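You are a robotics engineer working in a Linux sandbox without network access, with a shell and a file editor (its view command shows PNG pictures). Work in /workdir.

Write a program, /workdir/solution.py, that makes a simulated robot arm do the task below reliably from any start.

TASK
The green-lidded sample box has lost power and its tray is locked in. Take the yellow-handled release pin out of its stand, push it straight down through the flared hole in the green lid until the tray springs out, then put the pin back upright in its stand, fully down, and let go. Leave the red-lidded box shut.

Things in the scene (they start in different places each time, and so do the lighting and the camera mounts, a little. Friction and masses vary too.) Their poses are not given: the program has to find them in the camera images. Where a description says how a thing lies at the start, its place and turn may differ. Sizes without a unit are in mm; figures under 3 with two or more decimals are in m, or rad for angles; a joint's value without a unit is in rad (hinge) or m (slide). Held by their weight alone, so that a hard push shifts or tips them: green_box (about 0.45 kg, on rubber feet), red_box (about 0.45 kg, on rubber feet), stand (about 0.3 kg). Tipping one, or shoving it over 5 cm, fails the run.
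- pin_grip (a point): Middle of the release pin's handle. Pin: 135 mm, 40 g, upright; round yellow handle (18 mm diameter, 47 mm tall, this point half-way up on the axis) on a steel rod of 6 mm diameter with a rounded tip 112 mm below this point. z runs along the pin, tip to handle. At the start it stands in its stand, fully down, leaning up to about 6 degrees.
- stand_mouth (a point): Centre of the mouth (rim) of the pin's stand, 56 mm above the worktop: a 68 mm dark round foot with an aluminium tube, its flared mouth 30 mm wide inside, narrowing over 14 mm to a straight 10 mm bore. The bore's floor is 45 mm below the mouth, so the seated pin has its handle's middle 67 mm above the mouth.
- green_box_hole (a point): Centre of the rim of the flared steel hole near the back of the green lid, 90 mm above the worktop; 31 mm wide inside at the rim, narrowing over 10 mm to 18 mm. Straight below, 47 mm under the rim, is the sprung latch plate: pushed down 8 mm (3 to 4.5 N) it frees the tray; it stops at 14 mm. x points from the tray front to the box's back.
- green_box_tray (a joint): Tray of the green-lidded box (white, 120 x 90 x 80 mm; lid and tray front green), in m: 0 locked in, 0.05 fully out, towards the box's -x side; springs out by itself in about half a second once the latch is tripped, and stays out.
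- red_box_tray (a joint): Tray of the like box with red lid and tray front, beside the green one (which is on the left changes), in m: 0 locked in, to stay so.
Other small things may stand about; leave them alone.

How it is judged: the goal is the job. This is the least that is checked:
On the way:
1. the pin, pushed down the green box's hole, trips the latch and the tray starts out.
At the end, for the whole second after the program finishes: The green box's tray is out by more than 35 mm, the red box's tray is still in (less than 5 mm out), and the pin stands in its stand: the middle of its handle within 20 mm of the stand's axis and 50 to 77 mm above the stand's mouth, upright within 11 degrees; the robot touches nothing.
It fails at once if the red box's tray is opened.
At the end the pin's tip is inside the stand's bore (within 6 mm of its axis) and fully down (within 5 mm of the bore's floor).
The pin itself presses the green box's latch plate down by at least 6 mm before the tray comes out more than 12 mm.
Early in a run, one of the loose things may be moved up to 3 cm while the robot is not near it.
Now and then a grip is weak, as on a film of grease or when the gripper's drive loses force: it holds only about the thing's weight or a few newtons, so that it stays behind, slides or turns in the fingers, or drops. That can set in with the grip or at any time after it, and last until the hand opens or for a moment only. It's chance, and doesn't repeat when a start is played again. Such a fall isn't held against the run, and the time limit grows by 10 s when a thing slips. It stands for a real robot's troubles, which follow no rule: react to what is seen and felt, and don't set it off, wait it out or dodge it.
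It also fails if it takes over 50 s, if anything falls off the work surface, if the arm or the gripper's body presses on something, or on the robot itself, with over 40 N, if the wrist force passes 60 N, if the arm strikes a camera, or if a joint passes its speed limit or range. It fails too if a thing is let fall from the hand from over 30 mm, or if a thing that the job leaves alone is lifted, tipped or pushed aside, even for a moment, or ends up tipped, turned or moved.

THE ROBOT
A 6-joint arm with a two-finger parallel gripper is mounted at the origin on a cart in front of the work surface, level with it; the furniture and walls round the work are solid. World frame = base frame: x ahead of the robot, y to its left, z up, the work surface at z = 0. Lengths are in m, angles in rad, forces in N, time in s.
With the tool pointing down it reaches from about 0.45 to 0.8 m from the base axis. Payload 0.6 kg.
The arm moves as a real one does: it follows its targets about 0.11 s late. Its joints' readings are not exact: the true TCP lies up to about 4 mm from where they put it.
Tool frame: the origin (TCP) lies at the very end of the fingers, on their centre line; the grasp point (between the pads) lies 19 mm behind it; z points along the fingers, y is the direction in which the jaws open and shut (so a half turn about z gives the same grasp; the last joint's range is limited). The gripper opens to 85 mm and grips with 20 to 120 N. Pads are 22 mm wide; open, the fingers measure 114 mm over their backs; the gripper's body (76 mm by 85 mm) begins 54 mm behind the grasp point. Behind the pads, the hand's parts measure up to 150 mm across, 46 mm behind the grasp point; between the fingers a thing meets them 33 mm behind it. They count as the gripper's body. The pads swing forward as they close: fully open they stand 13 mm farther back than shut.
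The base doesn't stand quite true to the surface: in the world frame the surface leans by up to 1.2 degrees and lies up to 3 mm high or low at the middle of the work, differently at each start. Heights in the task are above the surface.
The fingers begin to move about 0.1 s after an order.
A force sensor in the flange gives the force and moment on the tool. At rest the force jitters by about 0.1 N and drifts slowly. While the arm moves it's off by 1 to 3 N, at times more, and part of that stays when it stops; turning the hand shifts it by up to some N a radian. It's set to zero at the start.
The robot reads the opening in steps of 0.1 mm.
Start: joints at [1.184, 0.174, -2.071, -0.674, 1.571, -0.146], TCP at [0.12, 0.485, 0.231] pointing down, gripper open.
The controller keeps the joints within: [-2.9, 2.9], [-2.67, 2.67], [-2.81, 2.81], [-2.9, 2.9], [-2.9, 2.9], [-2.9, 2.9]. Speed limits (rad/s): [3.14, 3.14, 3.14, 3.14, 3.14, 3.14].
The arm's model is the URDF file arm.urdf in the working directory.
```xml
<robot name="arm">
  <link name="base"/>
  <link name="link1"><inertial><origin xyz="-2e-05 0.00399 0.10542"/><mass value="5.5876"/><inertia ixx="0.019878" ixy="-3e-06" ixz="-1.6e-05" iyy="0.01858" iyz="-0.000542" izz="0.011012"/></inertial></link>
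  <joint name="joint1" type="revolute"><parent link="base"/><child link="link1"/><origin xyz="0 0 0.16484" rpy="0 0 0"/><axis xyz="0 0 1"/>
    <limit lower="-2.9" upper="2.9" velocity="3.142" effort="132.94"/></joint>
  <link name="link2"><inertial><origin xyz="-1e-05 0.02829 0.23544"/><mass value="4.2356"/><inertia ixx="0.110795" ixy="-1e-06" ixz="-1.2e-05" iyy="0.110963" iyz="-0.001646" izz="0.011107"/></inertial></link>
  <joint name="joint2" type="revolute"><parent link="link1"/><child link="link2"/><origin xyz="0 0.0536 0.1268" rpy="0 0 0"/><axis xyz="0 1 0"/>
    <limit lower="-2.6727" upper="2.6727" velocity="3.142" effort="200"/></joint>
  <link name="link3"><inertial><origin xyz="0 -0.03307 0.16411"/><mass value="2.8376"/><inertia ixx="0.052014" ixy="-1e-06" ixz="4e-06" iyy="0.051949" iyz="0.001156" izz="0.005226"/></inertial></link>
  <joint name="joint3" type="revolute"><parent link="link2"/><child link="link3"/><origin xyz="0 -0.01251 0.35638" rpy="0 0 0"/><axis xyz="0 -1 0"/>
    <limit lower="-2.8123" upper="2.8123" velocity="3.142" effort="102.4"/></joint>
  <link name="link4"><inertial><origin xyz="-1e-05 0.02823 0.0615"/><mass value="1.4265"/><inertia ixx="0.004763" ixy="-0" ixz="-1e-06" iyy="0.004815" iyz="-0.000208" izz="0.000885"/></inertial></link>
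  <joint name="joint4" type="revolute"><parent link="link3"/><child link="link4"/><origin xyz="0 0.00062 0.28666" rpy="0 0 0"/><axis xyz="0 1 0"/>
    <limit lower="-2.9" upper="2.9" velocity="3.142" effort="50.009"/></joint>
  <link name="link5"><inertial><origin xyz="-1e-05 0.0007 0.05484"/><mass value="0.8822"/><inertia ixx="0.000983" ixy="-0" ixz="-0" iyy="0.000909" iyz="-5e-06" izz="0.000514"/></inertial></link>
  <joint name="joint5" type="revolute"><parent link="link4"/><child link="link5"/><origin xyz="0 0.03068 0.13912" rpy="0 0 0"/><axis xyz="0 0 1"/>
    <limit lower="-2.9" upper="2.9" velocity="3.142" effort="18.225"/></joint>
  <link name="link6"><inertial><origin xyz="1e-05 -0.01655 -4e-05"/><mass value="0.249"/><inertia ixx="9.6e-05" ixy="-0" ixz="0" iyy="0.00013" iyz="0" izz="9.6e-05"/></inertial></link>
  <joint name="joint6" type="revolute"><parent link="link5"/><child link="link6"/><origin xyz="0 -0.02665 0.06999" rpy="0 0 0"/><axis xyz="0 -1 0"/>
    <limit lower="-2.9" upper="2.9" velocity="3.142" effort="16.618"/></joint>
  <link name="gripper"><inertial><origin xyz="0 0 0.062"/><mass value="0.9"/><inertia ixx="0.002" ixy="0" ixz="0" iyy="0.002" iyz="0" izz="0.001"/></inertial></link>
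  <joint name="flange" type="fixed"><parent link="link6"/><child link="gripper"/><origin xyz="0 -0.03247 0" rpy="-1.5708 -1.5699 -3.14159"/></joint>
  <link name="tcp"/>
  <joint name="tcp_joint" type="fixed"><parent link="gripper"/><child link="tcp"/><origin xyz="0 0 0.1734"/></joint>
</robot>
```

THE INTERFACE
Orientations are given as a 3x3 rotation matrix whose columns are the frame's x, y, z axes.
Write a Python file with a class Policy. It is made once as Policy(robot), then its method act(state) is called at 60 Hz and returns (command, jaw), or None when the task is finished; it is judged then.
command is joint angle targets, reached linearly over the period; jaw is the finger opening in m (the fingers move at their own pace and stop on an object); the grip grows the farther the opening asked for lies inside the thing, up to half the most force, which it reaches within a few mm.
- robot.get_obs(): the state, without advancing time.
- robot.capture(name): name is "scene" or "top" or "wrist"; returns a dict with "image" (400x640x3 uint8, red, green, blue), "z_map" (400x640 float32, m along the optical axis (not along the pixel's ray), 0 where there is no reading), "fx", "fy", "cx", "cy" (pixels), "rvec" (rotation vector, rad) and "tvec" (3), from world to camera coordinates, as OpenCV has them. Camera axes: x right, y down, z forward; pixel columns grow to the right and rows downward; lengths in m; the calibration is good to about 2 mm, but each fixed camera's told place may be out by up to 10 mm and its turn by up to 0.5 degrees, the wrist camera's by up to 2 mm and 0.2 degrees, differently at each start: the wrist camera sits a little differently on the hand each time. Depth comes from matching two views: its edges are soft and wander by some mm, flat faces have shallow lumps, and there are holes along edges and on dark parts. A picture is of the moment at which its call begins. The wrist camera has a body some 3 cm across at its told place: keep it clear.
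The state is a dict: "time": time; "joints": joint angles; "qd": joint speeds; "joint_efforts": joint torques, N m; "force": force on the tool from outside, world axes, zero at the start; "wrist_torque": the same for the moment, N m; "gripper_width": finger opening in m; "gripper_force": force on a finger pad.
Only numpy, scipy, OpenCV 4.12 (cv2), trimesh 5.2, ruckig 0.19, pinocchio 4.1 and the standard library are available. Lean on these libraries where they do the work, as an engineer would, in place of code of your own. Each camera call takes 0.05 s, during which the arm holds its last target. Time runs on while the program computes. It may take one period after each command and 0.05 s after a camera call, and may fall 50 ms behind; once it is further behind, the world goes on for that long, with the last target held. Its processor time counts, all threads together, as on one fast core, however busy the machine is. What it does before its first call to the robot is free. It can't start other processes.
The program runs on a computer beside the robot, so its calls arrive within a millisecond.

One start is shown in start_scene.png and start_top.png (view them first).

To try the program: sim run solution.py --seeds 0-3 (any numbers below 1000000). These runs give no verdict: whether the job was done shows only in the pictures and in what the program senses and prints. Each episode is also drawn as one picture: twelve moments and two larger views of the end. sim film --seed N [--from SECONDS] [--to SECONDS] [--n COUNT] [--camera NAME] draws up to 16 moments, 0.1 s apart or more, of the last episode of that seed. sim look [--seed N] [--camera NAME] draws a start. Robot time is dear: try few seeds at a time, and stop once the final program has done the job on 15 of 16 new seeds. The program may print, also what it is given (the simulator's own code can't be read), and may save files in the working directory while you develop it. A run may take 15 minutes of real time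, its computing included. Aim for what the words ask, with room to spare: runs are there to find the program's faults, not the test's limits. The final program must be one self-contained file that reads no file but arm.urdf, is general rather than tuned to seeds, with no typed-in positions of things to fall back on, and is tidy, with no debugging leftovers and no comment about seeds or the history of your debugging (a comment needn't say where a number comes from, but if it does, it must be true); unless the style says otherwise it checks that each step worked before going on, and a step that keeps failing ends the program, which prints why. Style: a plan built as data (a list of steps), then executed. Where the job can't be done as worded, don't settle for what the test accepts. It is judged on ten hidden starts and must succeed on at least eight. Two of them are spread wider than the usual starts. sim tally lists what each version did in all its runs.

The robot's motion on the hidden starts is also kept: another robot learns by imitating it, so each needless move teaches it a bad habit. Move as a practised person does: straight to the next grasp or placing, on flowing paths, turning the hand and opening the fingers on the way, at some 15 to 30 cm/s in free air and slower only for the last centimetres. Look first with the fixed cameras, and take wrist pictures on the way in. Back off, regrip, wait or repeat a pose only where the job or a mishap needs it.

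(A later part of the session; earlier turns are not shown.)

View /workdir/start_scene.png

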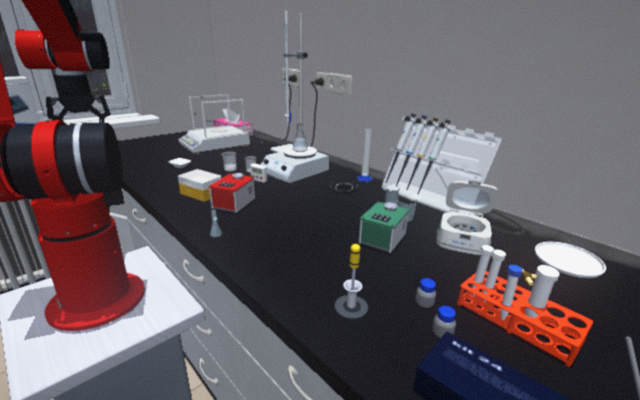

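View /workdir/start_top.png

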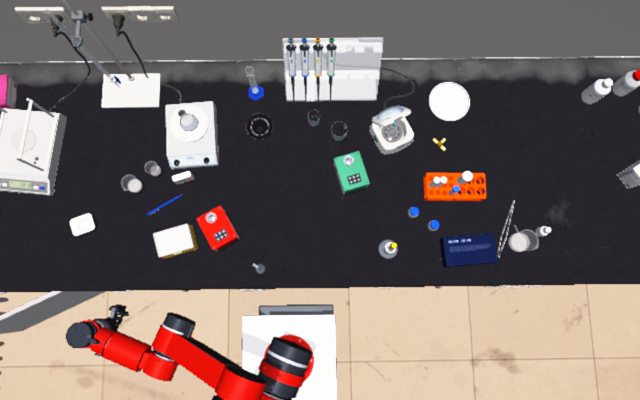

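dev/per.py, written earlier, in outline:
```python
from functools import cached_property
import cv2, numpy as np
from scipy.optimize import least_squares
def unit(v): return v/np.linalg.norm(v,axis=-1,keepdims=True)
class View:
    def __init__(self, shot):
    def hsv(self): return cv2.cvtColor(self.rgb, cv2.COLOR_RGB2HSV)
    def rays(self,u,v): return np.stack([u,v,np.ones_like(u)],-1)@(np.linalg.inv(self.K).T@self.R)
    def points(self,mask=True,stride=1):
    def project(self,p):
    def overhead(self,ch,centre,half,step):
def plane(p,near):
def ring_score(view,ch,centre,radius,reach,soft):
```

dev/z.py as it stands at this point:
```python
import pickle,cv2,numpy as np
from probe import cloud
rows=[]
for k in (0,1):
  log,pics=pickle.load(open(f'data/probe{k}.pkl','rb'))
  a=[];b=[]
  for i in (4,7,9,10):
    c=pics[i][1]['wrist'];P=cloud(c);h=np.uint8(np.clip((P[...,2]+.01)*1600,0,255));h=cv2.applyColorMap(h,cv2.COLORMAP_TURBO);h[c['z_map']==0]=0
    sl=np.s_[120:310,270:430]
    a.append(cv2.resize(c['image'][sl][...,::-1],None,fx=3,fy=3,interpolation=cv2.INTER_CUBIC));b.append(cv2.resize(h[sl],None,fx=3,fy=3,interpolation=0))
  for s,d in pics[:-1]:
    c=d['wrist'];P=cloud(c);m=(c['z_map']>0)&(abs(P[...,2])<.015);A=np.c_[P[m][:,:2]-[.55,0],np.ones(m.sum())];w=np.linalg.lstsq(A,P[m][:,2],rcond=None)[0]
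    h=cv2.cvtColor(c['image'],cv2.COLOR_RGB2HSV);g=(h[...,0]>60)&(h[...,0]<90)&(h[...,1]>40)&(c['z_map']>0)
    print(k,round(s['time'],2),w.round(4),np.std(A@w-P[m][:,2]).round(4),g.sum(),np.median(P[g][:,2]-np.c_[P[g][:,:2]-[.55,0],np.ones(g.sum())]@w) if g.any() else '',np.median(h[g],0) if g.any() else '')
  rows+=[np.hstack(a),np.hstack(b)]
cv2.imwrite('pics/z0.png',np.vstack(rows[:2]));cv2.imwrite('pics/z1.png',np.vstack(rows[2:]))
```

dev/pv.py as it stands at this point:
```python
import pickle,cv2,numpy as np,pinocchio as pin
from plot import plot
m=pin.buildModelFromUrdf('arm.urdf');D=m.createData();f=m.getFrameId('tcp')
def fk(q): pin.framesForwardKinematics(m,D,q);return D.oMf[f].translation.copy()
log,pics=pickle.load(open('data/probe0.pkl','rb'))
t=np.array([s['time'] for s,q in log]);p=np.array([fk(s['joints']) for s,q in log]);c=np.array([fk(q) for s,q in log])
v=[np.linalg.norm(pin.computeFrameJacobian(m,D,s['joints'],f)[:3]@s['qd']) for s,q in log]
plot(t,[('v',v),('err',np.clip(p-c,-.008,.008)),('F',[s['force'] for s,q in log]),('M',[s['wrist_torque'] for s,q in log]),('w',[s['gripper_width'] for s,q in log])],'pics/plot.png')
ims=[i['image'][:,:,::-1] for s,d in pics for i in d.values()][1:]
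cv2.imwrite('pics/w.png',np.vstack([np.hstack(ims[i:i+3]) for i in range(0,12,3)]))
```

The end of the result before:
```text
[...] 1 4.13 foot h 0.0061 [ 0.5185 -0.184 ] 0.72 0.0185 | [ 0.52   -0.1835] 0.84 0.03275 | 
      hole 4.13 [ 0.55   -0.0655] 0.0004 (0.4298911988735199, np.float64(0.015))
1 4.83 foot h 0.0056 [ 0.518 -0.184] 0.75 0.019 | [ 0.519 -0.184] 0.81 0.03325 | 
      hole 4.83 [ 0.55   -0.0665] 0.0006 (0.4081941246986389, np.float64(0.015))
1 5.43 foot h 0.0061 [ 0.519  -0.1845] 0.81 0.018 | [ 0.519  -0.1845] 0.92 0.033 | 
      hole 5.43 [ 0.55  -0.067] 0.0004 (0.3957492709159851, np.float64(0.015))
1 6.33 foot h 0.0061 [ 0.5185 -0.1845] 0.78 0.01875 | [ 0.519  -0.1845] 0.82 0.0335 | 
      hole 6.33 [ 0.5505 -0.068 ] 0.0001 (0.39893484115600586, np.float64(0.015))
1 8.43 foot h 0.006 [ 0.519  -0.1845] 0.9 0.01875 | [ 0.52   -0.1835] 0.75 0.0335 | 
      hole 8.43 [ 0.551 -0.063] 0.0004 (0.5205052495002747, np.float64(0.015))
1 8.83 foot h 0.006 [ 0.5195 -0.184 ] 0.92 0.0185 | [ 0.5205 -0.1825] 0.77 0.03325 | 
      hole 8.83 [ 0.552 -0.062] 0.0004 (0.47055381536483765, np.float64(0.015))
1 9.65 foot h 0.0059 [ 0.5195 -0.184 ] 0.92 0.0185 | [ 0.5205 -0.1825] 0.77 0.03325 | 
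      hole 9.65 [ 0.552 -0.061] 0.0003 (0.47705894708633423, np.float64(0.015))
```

```bash
cd /workdir; cat > dev/t2.py <<'E'
from per import *
import pickle
np.set_printoptions(precision=4,suppress=True)
def green(v): return cv2.inRange(v.hsv,(62,40,30),(92,255,255))
def box(v,z,c0,half=400,step=.002):
    m=v.overhead(green(v),np.r_[c0,z],half,step)>127
    cs=cv2.findContours(np.uint8(m),cv2.RETR_EXTERNAL,cv2.CHAIN_APPROX_SIMPLE)[0]
    c=max(cs,key=cv2.contourArea);(x,y),(w,h),a=cv2.minAreaRect(c);a=np.radians(a+(90 if h>w else 0))
    ce=np.array(c0)+(np.array([x,y])-half)*step;ax=np.array([np.cos(a),np.sin(a)])
    f=np.float32(v.rgb);ch=-255*(f[...,1]-f[...,0])/(f[...,1]+10)
    print(ce,np.array([w,h])*step,end=' ')
    for s in(1,-1):
        g=ce+s*ax*.035;o,b=peak(ring_score(v,ch,np.r_[g,z+.01],.0178,.015,6));print(g+o,round(b,2),((g+o-ce)@ax).round(4),end=' | ')
    print()
for k in range(8):
    v=View(pickle.load(open(f'data/start{k}.pkl','rb'))['top']);box(v,.08,[.5,0])
for k in(0,1):
  log,pics=pickle.load(open(f'data/probe{k}.pkl','rb'))
  for s,d in pics[8:11]: box(View(d['wrist']),.08+.004*(k==0),[.55,0],300,.001)
E
python dev/t2.py
```

```text
[0.5984 0.1559] [0.1006 0.1371] [0.5691 0.1565] 0.55 0.0281 | [0.6367 0.1427] 0.8 -0.0405 | 
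[ 0.5474 -0.0416] [0.1378 0.101 ] [ 0.5856 -0.0312] 0.82 0.0396 | [ 0.5197 -0.0444] 0.47 -0.0275 | 
[ 0.5352 -0.1799] [0.1371 0.0994] [ 0.5742 -0.1791] 0.83 0.039 | [ 0.5058 -0.1753] 0.55 -0.0293 | 
[0.5262 0.164 ] [0.1008 0.1348] [0.4974 0.175 ] 0.56 0.0307 | [0.5626 0.1516] 0.79 -0.0383 | 
[0.5801 0.1721] [0.0999 0.1352] [0.5513 0.1785] 0.48 0.0295 | [0.618  0.1607] 0.83 -0.0395 | 
[0.5047 0.094 ] [0.101  0.1362] [0.4753 0.0895] 0.5 0.029 | [0.5436 0.091 ] 0.84 -0.039 | 
[ 0.5941 -0.0382] [0.1022 0.1391] [ 0.5679 -0.0311] 0.51 0.0269 | [ 0.6343 -0.0444] 0.84 -0.0407 | 
[ 0.5328 -0.0818] [0.1021 0.1367] [ 0.5037 -0.0839] 0.55 0.0284 | [ 0.5724 -0.0887] 0.8 -0.0402 | 
[0.5915 0.1404] [0.0946 0.1262] [0.5709 0.1481] 0.32 0.022 | [0.6277 0.1292] 0.92 -0.0378 | 
[0.5923 0.1392] [0.094  0.1255] [0.5677 0.1523] 0.33 0.0273 | [0.6285 0.1286] 0.93 -0.0377 | 
[0.5927 0.1389] [0.0941 0.1248] [0.57   0.1439] 0.32 0.0232 | [0.6289 0.1284] 0.91 -0.0377 | 
[ 0.5808 -0.0624] [0.1236 0.0974] [ 0.6165 -0.0508] 0.89 0.0375 | [ 0.5512 -0.067 ] 0.31 -0.0298 | 
[ 0.5811 -0.0631] [0.1236 0.0989] [ 0.6167 -0.0509] 0.88 0.0376 | [ 0.5534 -0.0724] 0.27 -0.0291 | 
[ 0.5812 -0.0635] [0.1239 0.0992] [ 0.6168 -0.0508] 0.88 0.0378 | [ 0.5541 -0.0717] 0.27 -0.0283 |
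```

```bash
cd /workdir; cat dev/per.py | sed '/^if __name__/,$d' > dev/probe2.py; cat dev/probe.py | sed '/    def run(s)/,$d' >> dev/probe2.py; cat >> dev/probe2.py <<'E'
    def run(s):
        s.jaw=.06
        s.q=s.st['joints'].copy();T=s.fk(s.q);p=T.translation
        s.x=np.array([np.hypot(*p[:2]),np.arctan2(p[1],p[0]),p[2],np.arctan2(T.rotation[1,0],T.rotation[0,0])])
        for n in('scene','top'):
            c=s.r.capture(n);P=cloud(c);h=cv2.cvtColor(c['image'],cv2.COLOR_RGB2HSV)
            ok=(c['z_map']>0)&(P[...,0]<.8)&(P[...,2]>.06)&(P[...,2]<.17)
            if n=='scene': a=np.median(P[ok&(h[...,0]>20)&(h[...,0]<35)&(h[...,1]>150)&(h[...,2]>100)],0)
            else: b=np.median(P[ok&(h[...,0]>60)&(h[...,0]<90)&(h[...,1]>80)&(h[...,2]>50)],0)
        s.st=s.r.get_obs()
        r,th=np.hypot(*a[:2]),np.arctan2(a[1],a[0]);yaw=th
        yield from s.move([r,th,.19,th],3.6,[(3.7,0)])
        v=View(s.pics[-1][1]['wrist']);Y=v.points(cv2.inRange(v.hsv,(20,60,100),(35,255,255)));Y=Y[Y[:,2]>.09]
        g,n=plane(v.points(np.True_,6),a);top=np.median(Y[Y[:,2]>np.percentile(Y[:,2],95)-.005],0)
        o,sc=peak(ring_score(v,np.float32(v.rgb[...,1]),g+n*.056,.0185,.04,4));m=g+n*.056+np.r_[o,0]
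        c=m+(top-m)*.62;print(top,m,sc);s.st=s.r.get_obs()
        r,th=np.hypot(*c[:2]),np.arctan2(c[1],c[0]);z=g[2]+.104
        yield from s.move([r,th,.165,yaw],.5)
        yield from s.move([r,th,z,yaw],.8,[(.9,0)])
        s.jaw=.008
        yield from s.move(s.x,.8,[(.8,0)])
        yield from s.move([r,th,z+.12,yaw],.9,[(.5,.025),(.9,0)])
        r2,th2=np.hypot(*b[:2])+.04,np.arctan2(b[1],b[0])
        yield from s.move([r2,th2,z+.12,th2],2,[(.7,.025),(1,.025),(1.3,.025),(1.7,.025),(2.1,0)])
        yield from s.move([r,th,z+.12,yaw],2,[(1.6,.025)])
        yield from s.move([r,th,z,yaw],1.5,[(.5,.025)])
        yield from s.move(s.x,.2)
        s.jaw=.06
        yield from s.move(s.x,.6)
        yield from s.move([r,th,z+.08,yaw],.7,[(.7,0)])
    def act(s, st):
        s.st=st
        try: next(s.g)
        except StopIteration:
            k=len([f for f in os.listdir('data') if f.startswith('probe')])
            pickle.dump((s.log,s.pics),open(f'data/probe{k}.pkl','wb')); return None
        s.log.append((s.st,s.q.copy()))
        return s.q,s.jaw
E
sim run dev/probe2.py --seeds 2-3; sed -i "s/probe0/probe2/; s/\[1:\]$/[1:]/; s/('w',\[s\['gripper_width'\] for s,q in log\])/('w',[[s['gripper_width'],s['gripper_force']\/1000] for s,q in log])/" dev/pv.py; python dev/pv.py
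```

View /workdir/pics/plot.png

View /workdir/pics/w.png

```text
seed 2: ran (15.87 s)
  peaks (forces smoothed over 0.04 s; joint_speed as a share of its limit): {'wrist_N': 2.57, 'joint_speed': 0.25}
  printed:
    [ 0.5485405  -0.35753217  0.13989051] [ 0.54434638 -0.35537155  0.05064958] 0.7293814420700073
seed 3: ran (15.87 s)
  peaks (forces smoothed over 0.04 s; joint_speed as a share of its limit): {'wrist_N': 2.17, 'joint_speed': 0.31}
  printed:
    [ 0.40712886 -0.26205747  0.14013906] [ 0.40635913 -0.26046966  0.05124522] 0.7848111987113953
seed 2 drawn, picture: /workdir/pics/film_12_2.png
seed 3 drawn, picture: /workdir/pics/film_12_3.png
2 run
```

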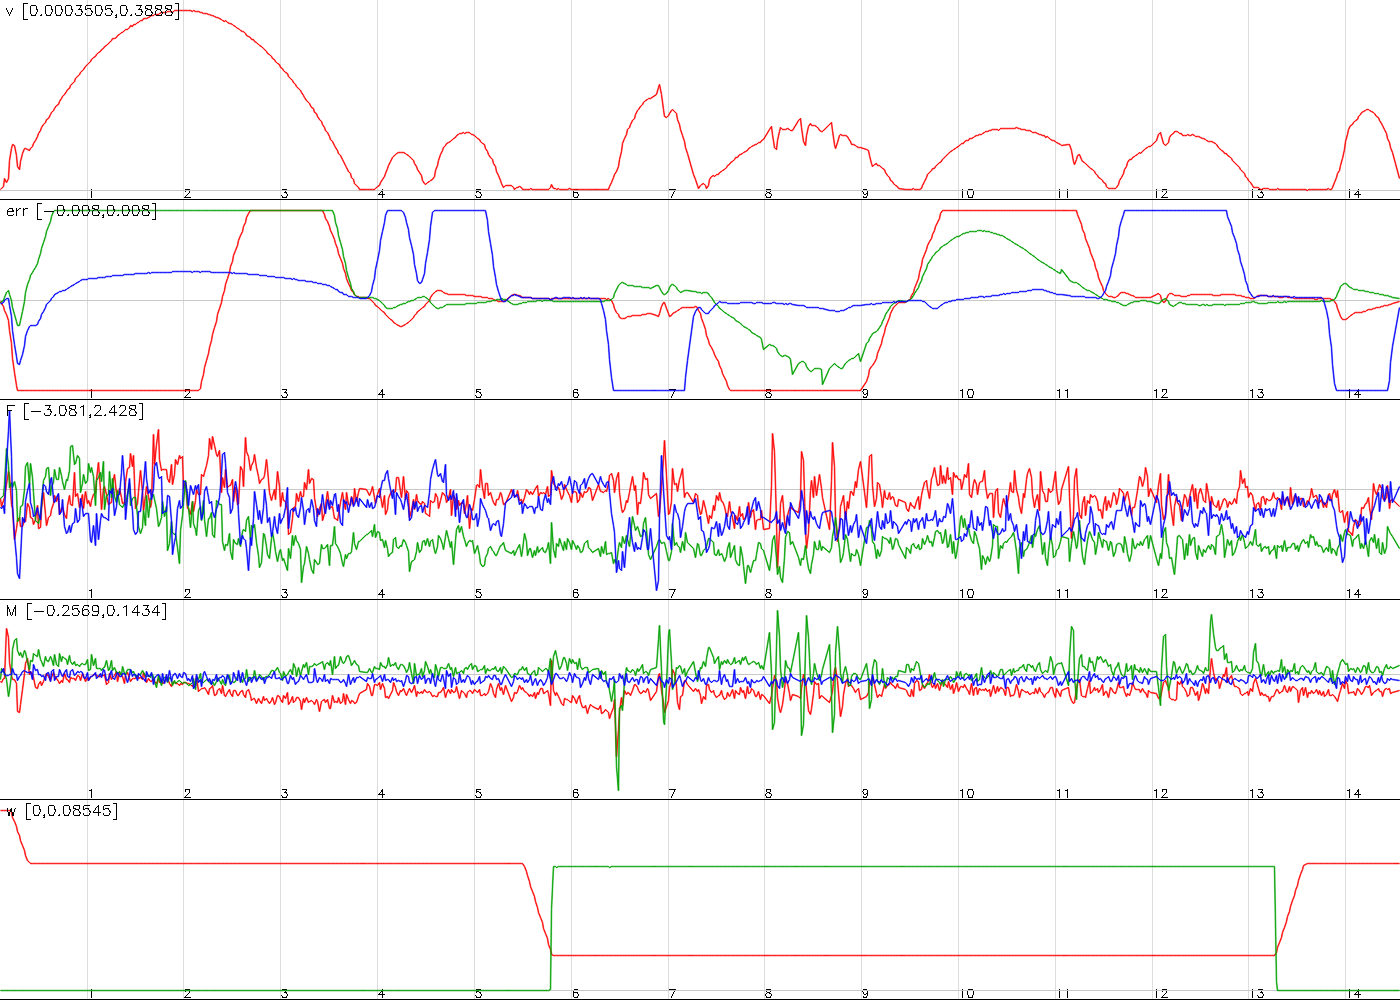

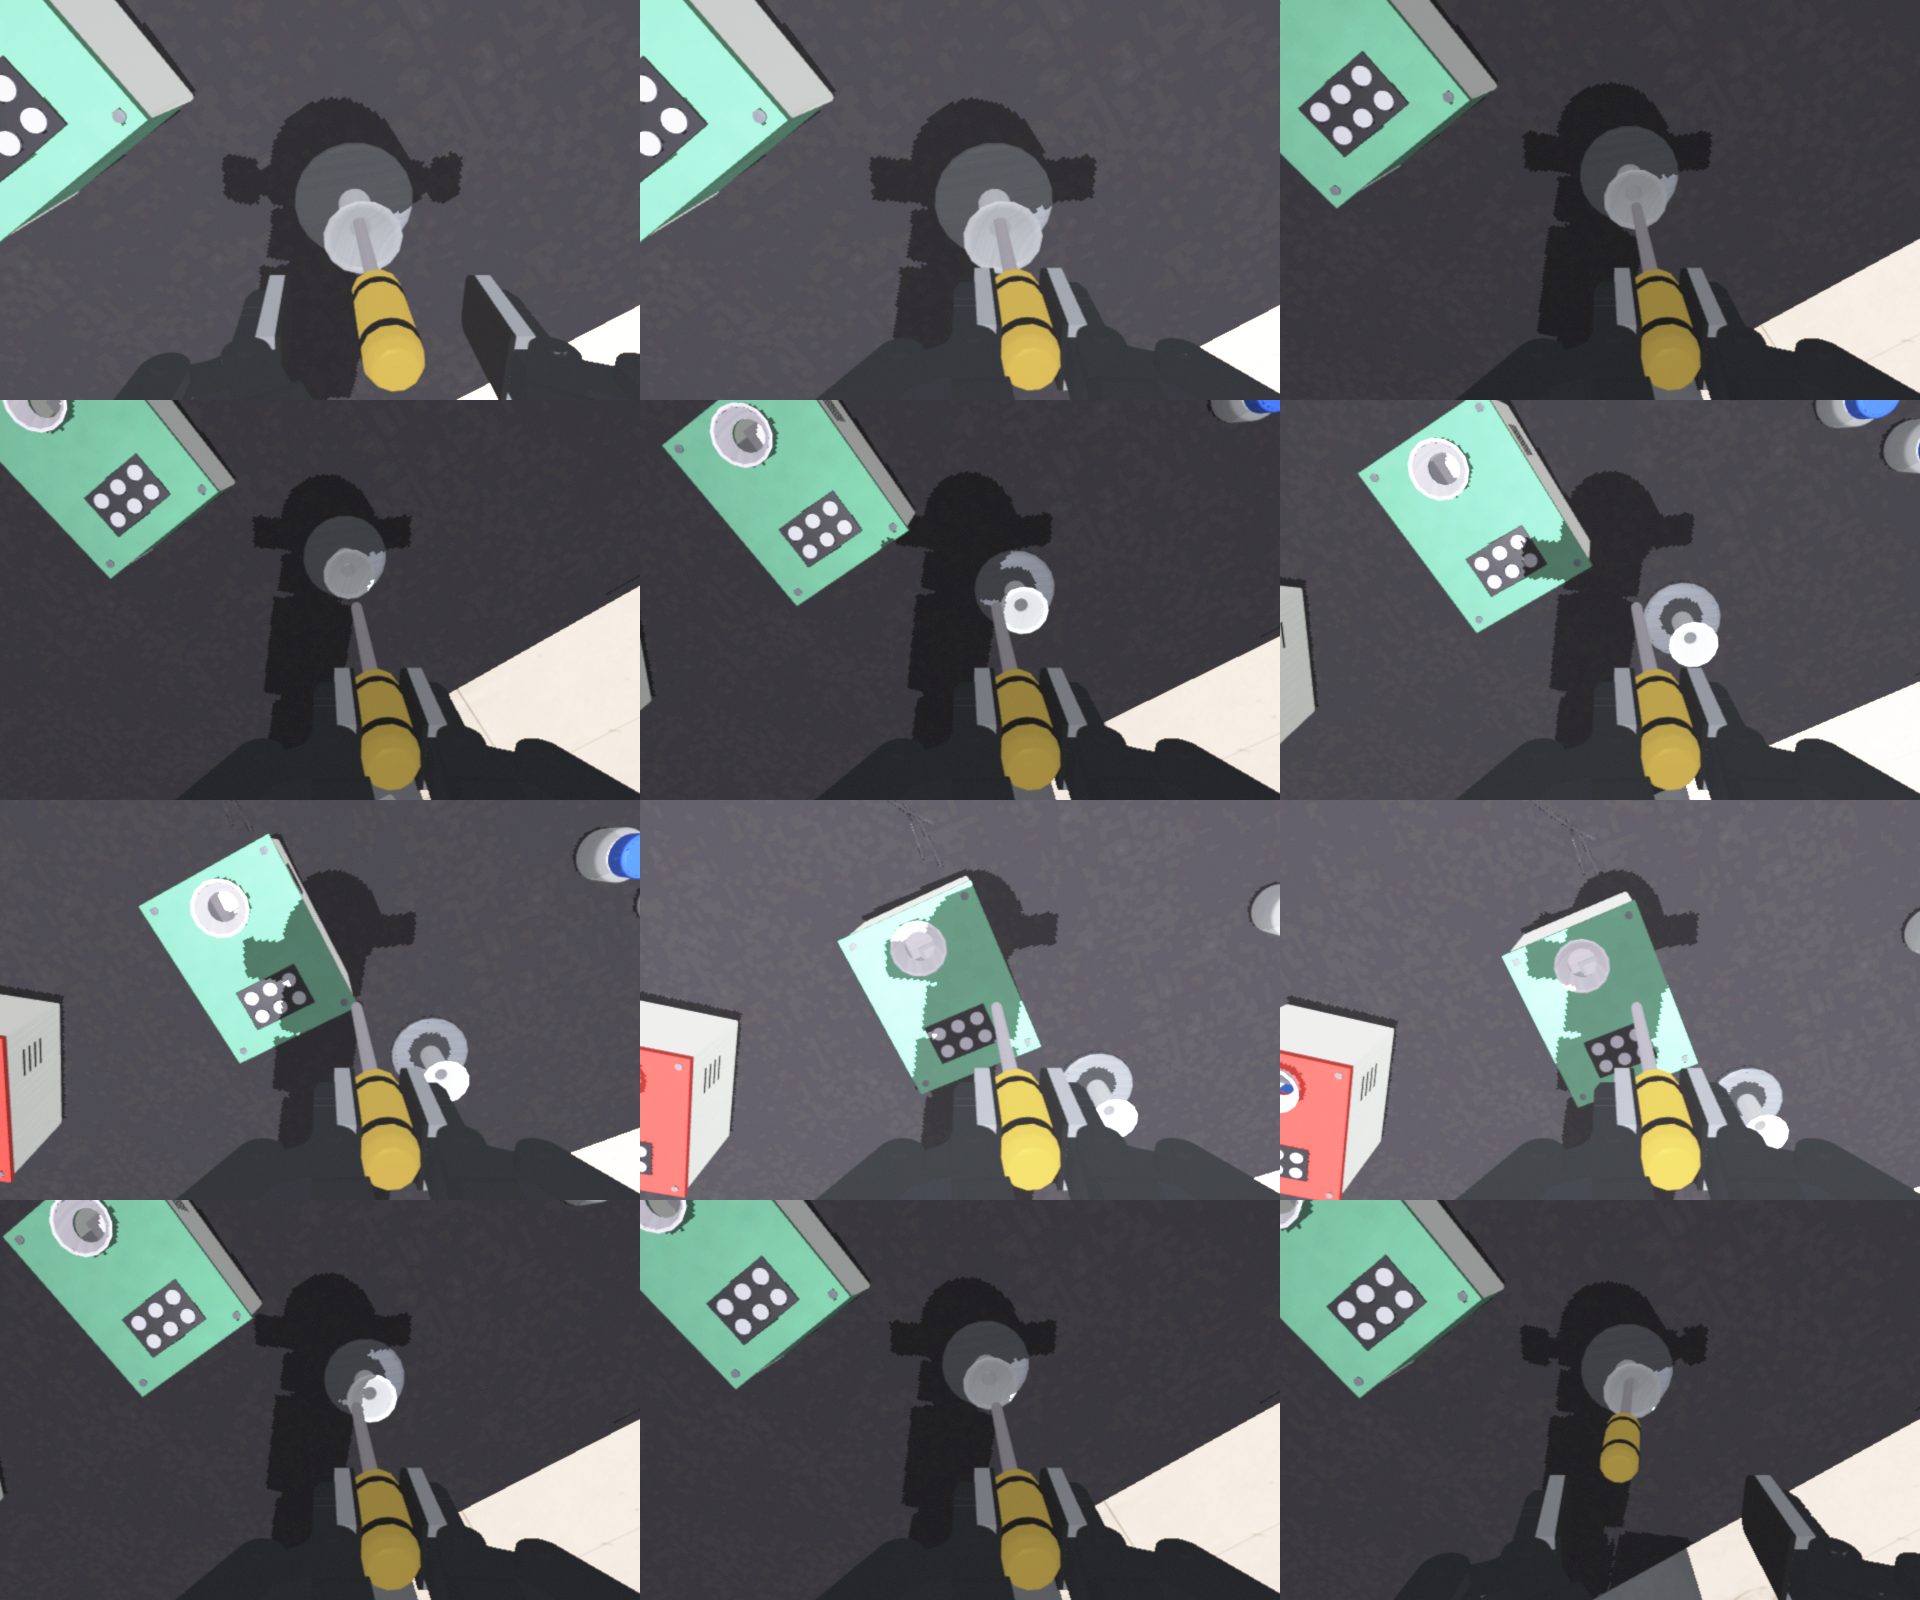

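```bash
cd /workdir; cat > dev/z.py <<'E'
import pickle,cv2,numpy as np,pinocchio as pin
from per import *
m=pin.buildModelFromUrdf('arm.urdf');D=m.createData();f=m.getFrameId('tcp')
a=[];b=[];cc=[]
for k,i in ((2,4),(2,7),(2,9),(3,4),(3,7),(3,9)):
    log,pics=pickle.load(open(f'data/probe{k}.pkl','rb'))
    c=pics[i][1]['wrist'];h=np.uint8(np.clip((c['z_map']-.1)*1200,0,255));h=cv2.applyColorMap(h,cv2.COLORMAP_TURBO);h[c['z_map']==0]=0
    sl=np.s_[180:400,325:430]
    a.append(cv2.resize(c['image'][sl][...,::-1],None,fx=3,fy=3,interpolation=cv2.INTER_CUBIC));b.append(cv2.resize(h[sl],None,fx=3,fy=3,interpolation=0))
    v=View(c);pin.framesForwardKinematics(m,D,pics[i][0]['joints']);T=D.oMf[f]
    Y=v.points(cv2.inRange(v.hsv,(20,60,40),(35,255,255)));P=v.points(np.True_)
    im=np.zeros((480,315,3),'u1')
    for Q,col in((P,(200,200,200)),(Y,(0,255,255))):
        Q=(Q-T.translation)@T.rotation;Q=Q[(abs(Q[:,1])<.008)&(abs(Q[:,0])<.024)&(Q[:,2]>-.05)&(Q[:,2]<.105)]
        im[np.int32((Q[:,2]+.05)*3000),np.int32(Q[:,0]*3000+80)]=col
        im[np.int32((Q[:,2]+.05)*3000),np.int32(Q[:,1]*3000+230)]=col
    cc.append(im)
    print(v.hsv[150,250],c['image'][150,250])
cv2.imwrite('pics/z0.png',np.vstack([np.hstack(x) for x in(a,b,cc)]))
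E
python dev/z.py
```

View /workdir/pics/z0.png

```text
[133  29  61] [57 54 61]
[ 77  83 120] [ 81 120 103]
[ 78  79 154] [106 154 134]
[137  24  97] [93 88 97]
[129  25 103] [ 96  93 103]
[126  30  42] [38 37 42]
```

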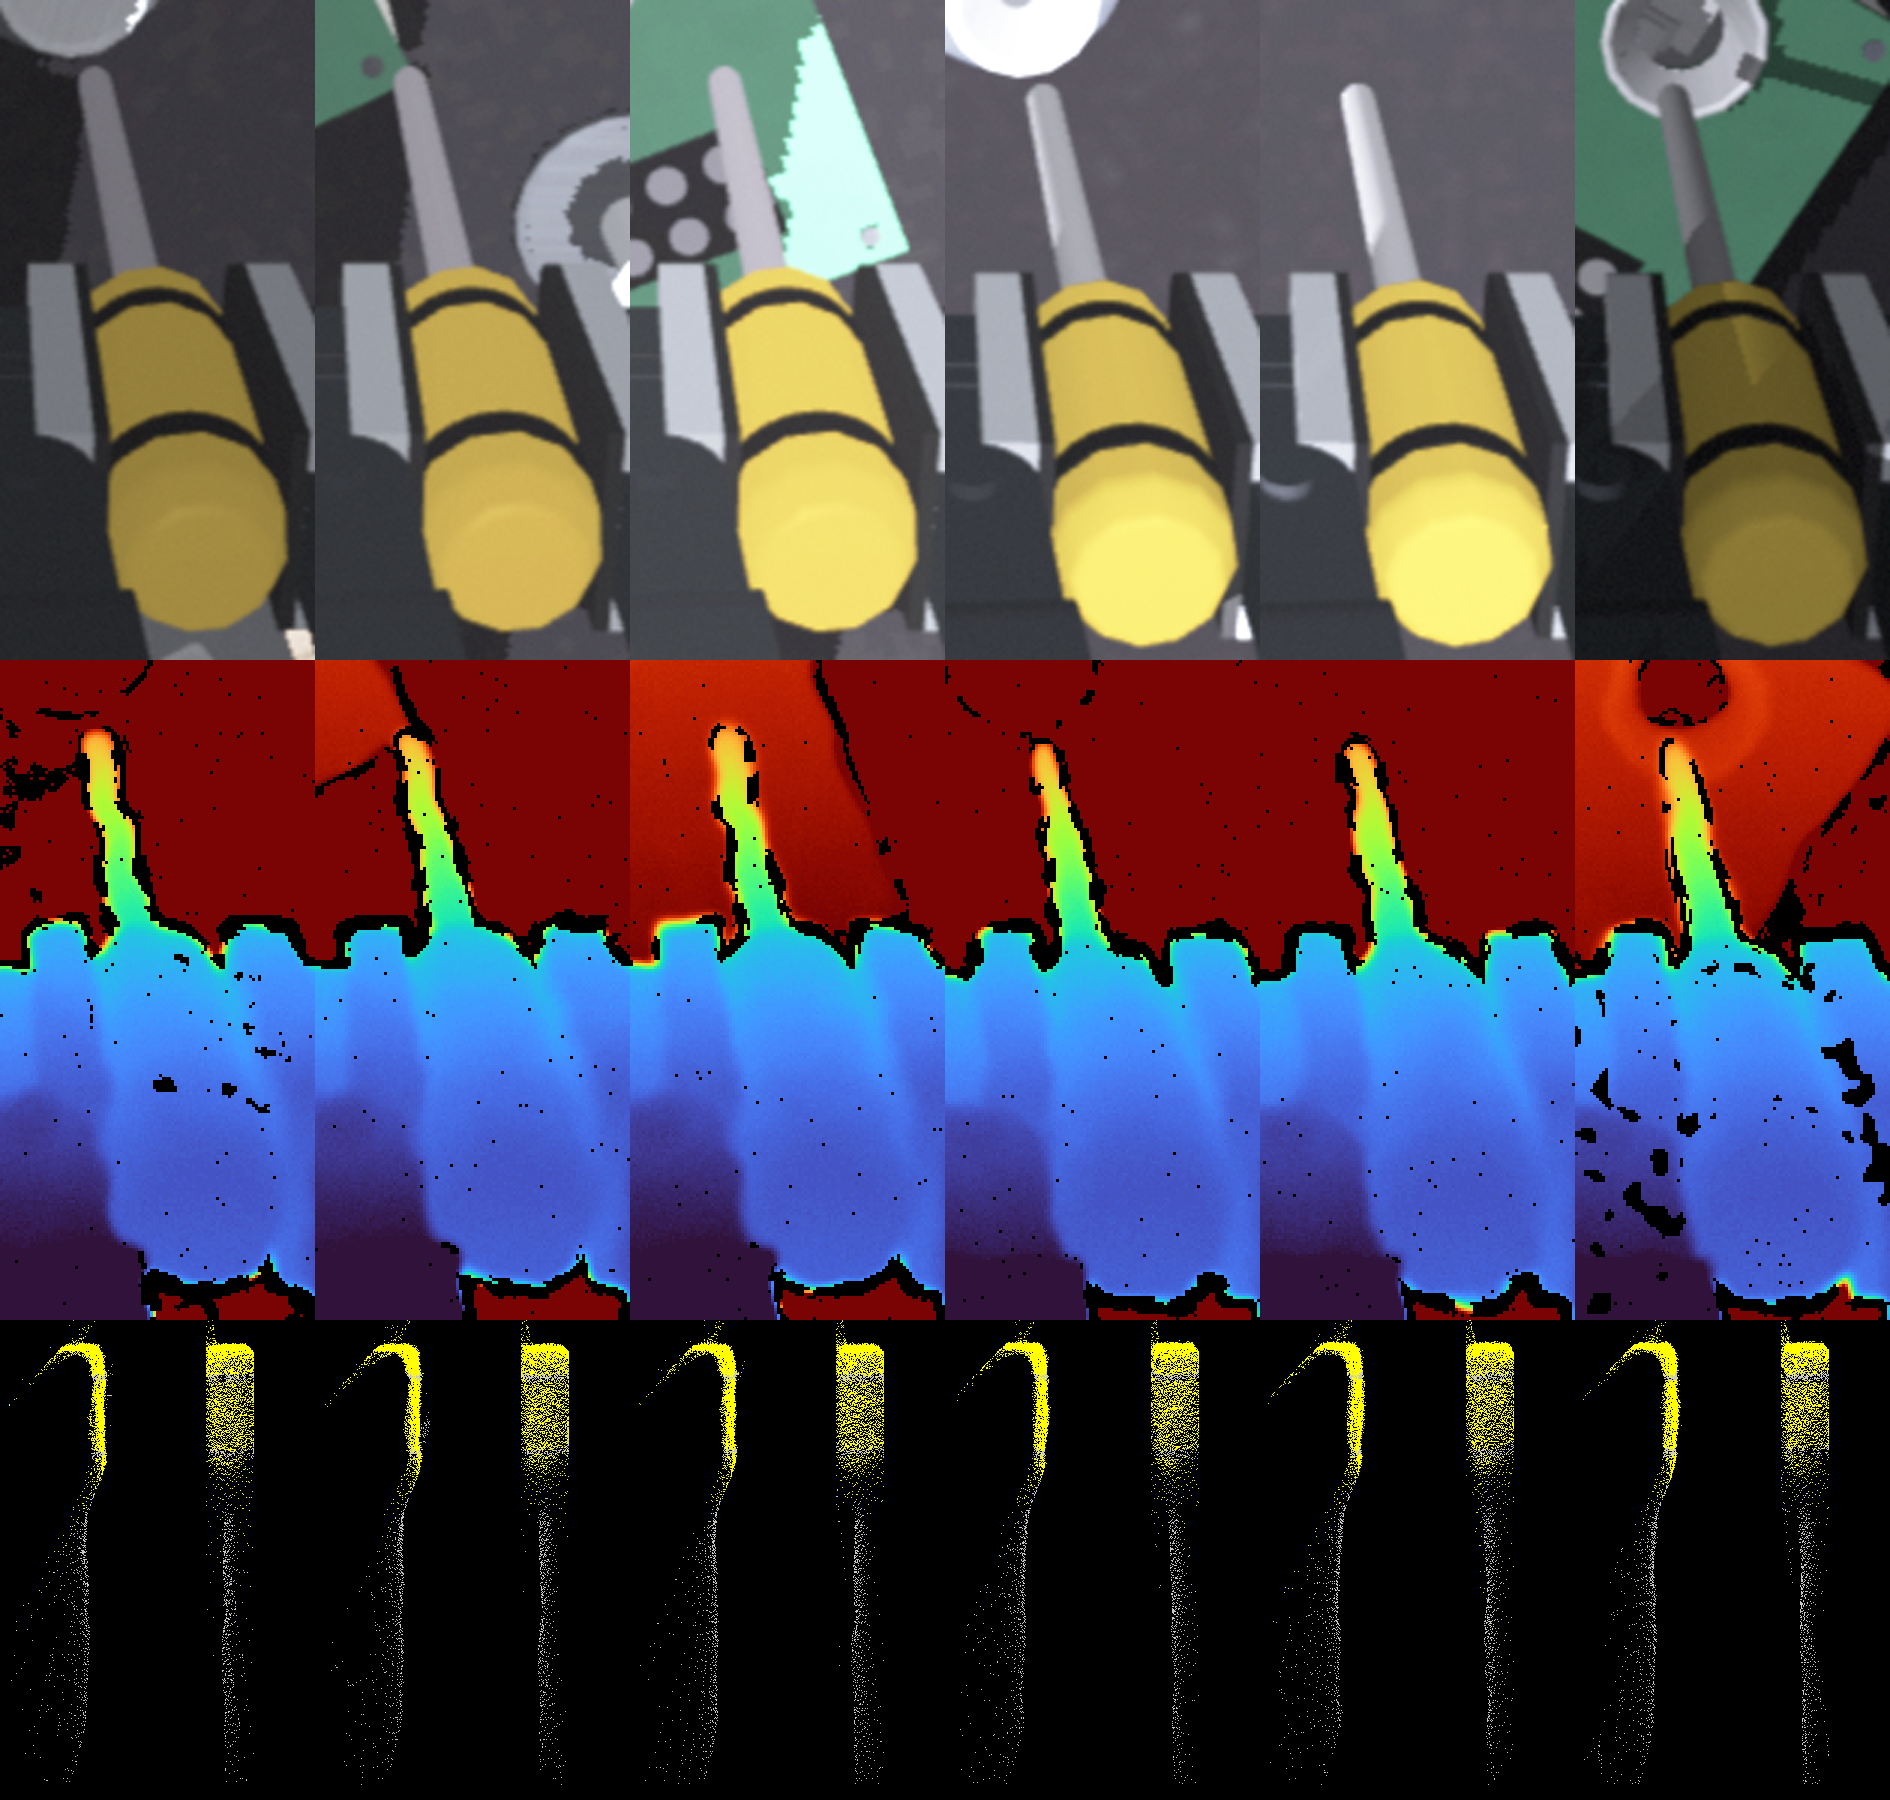

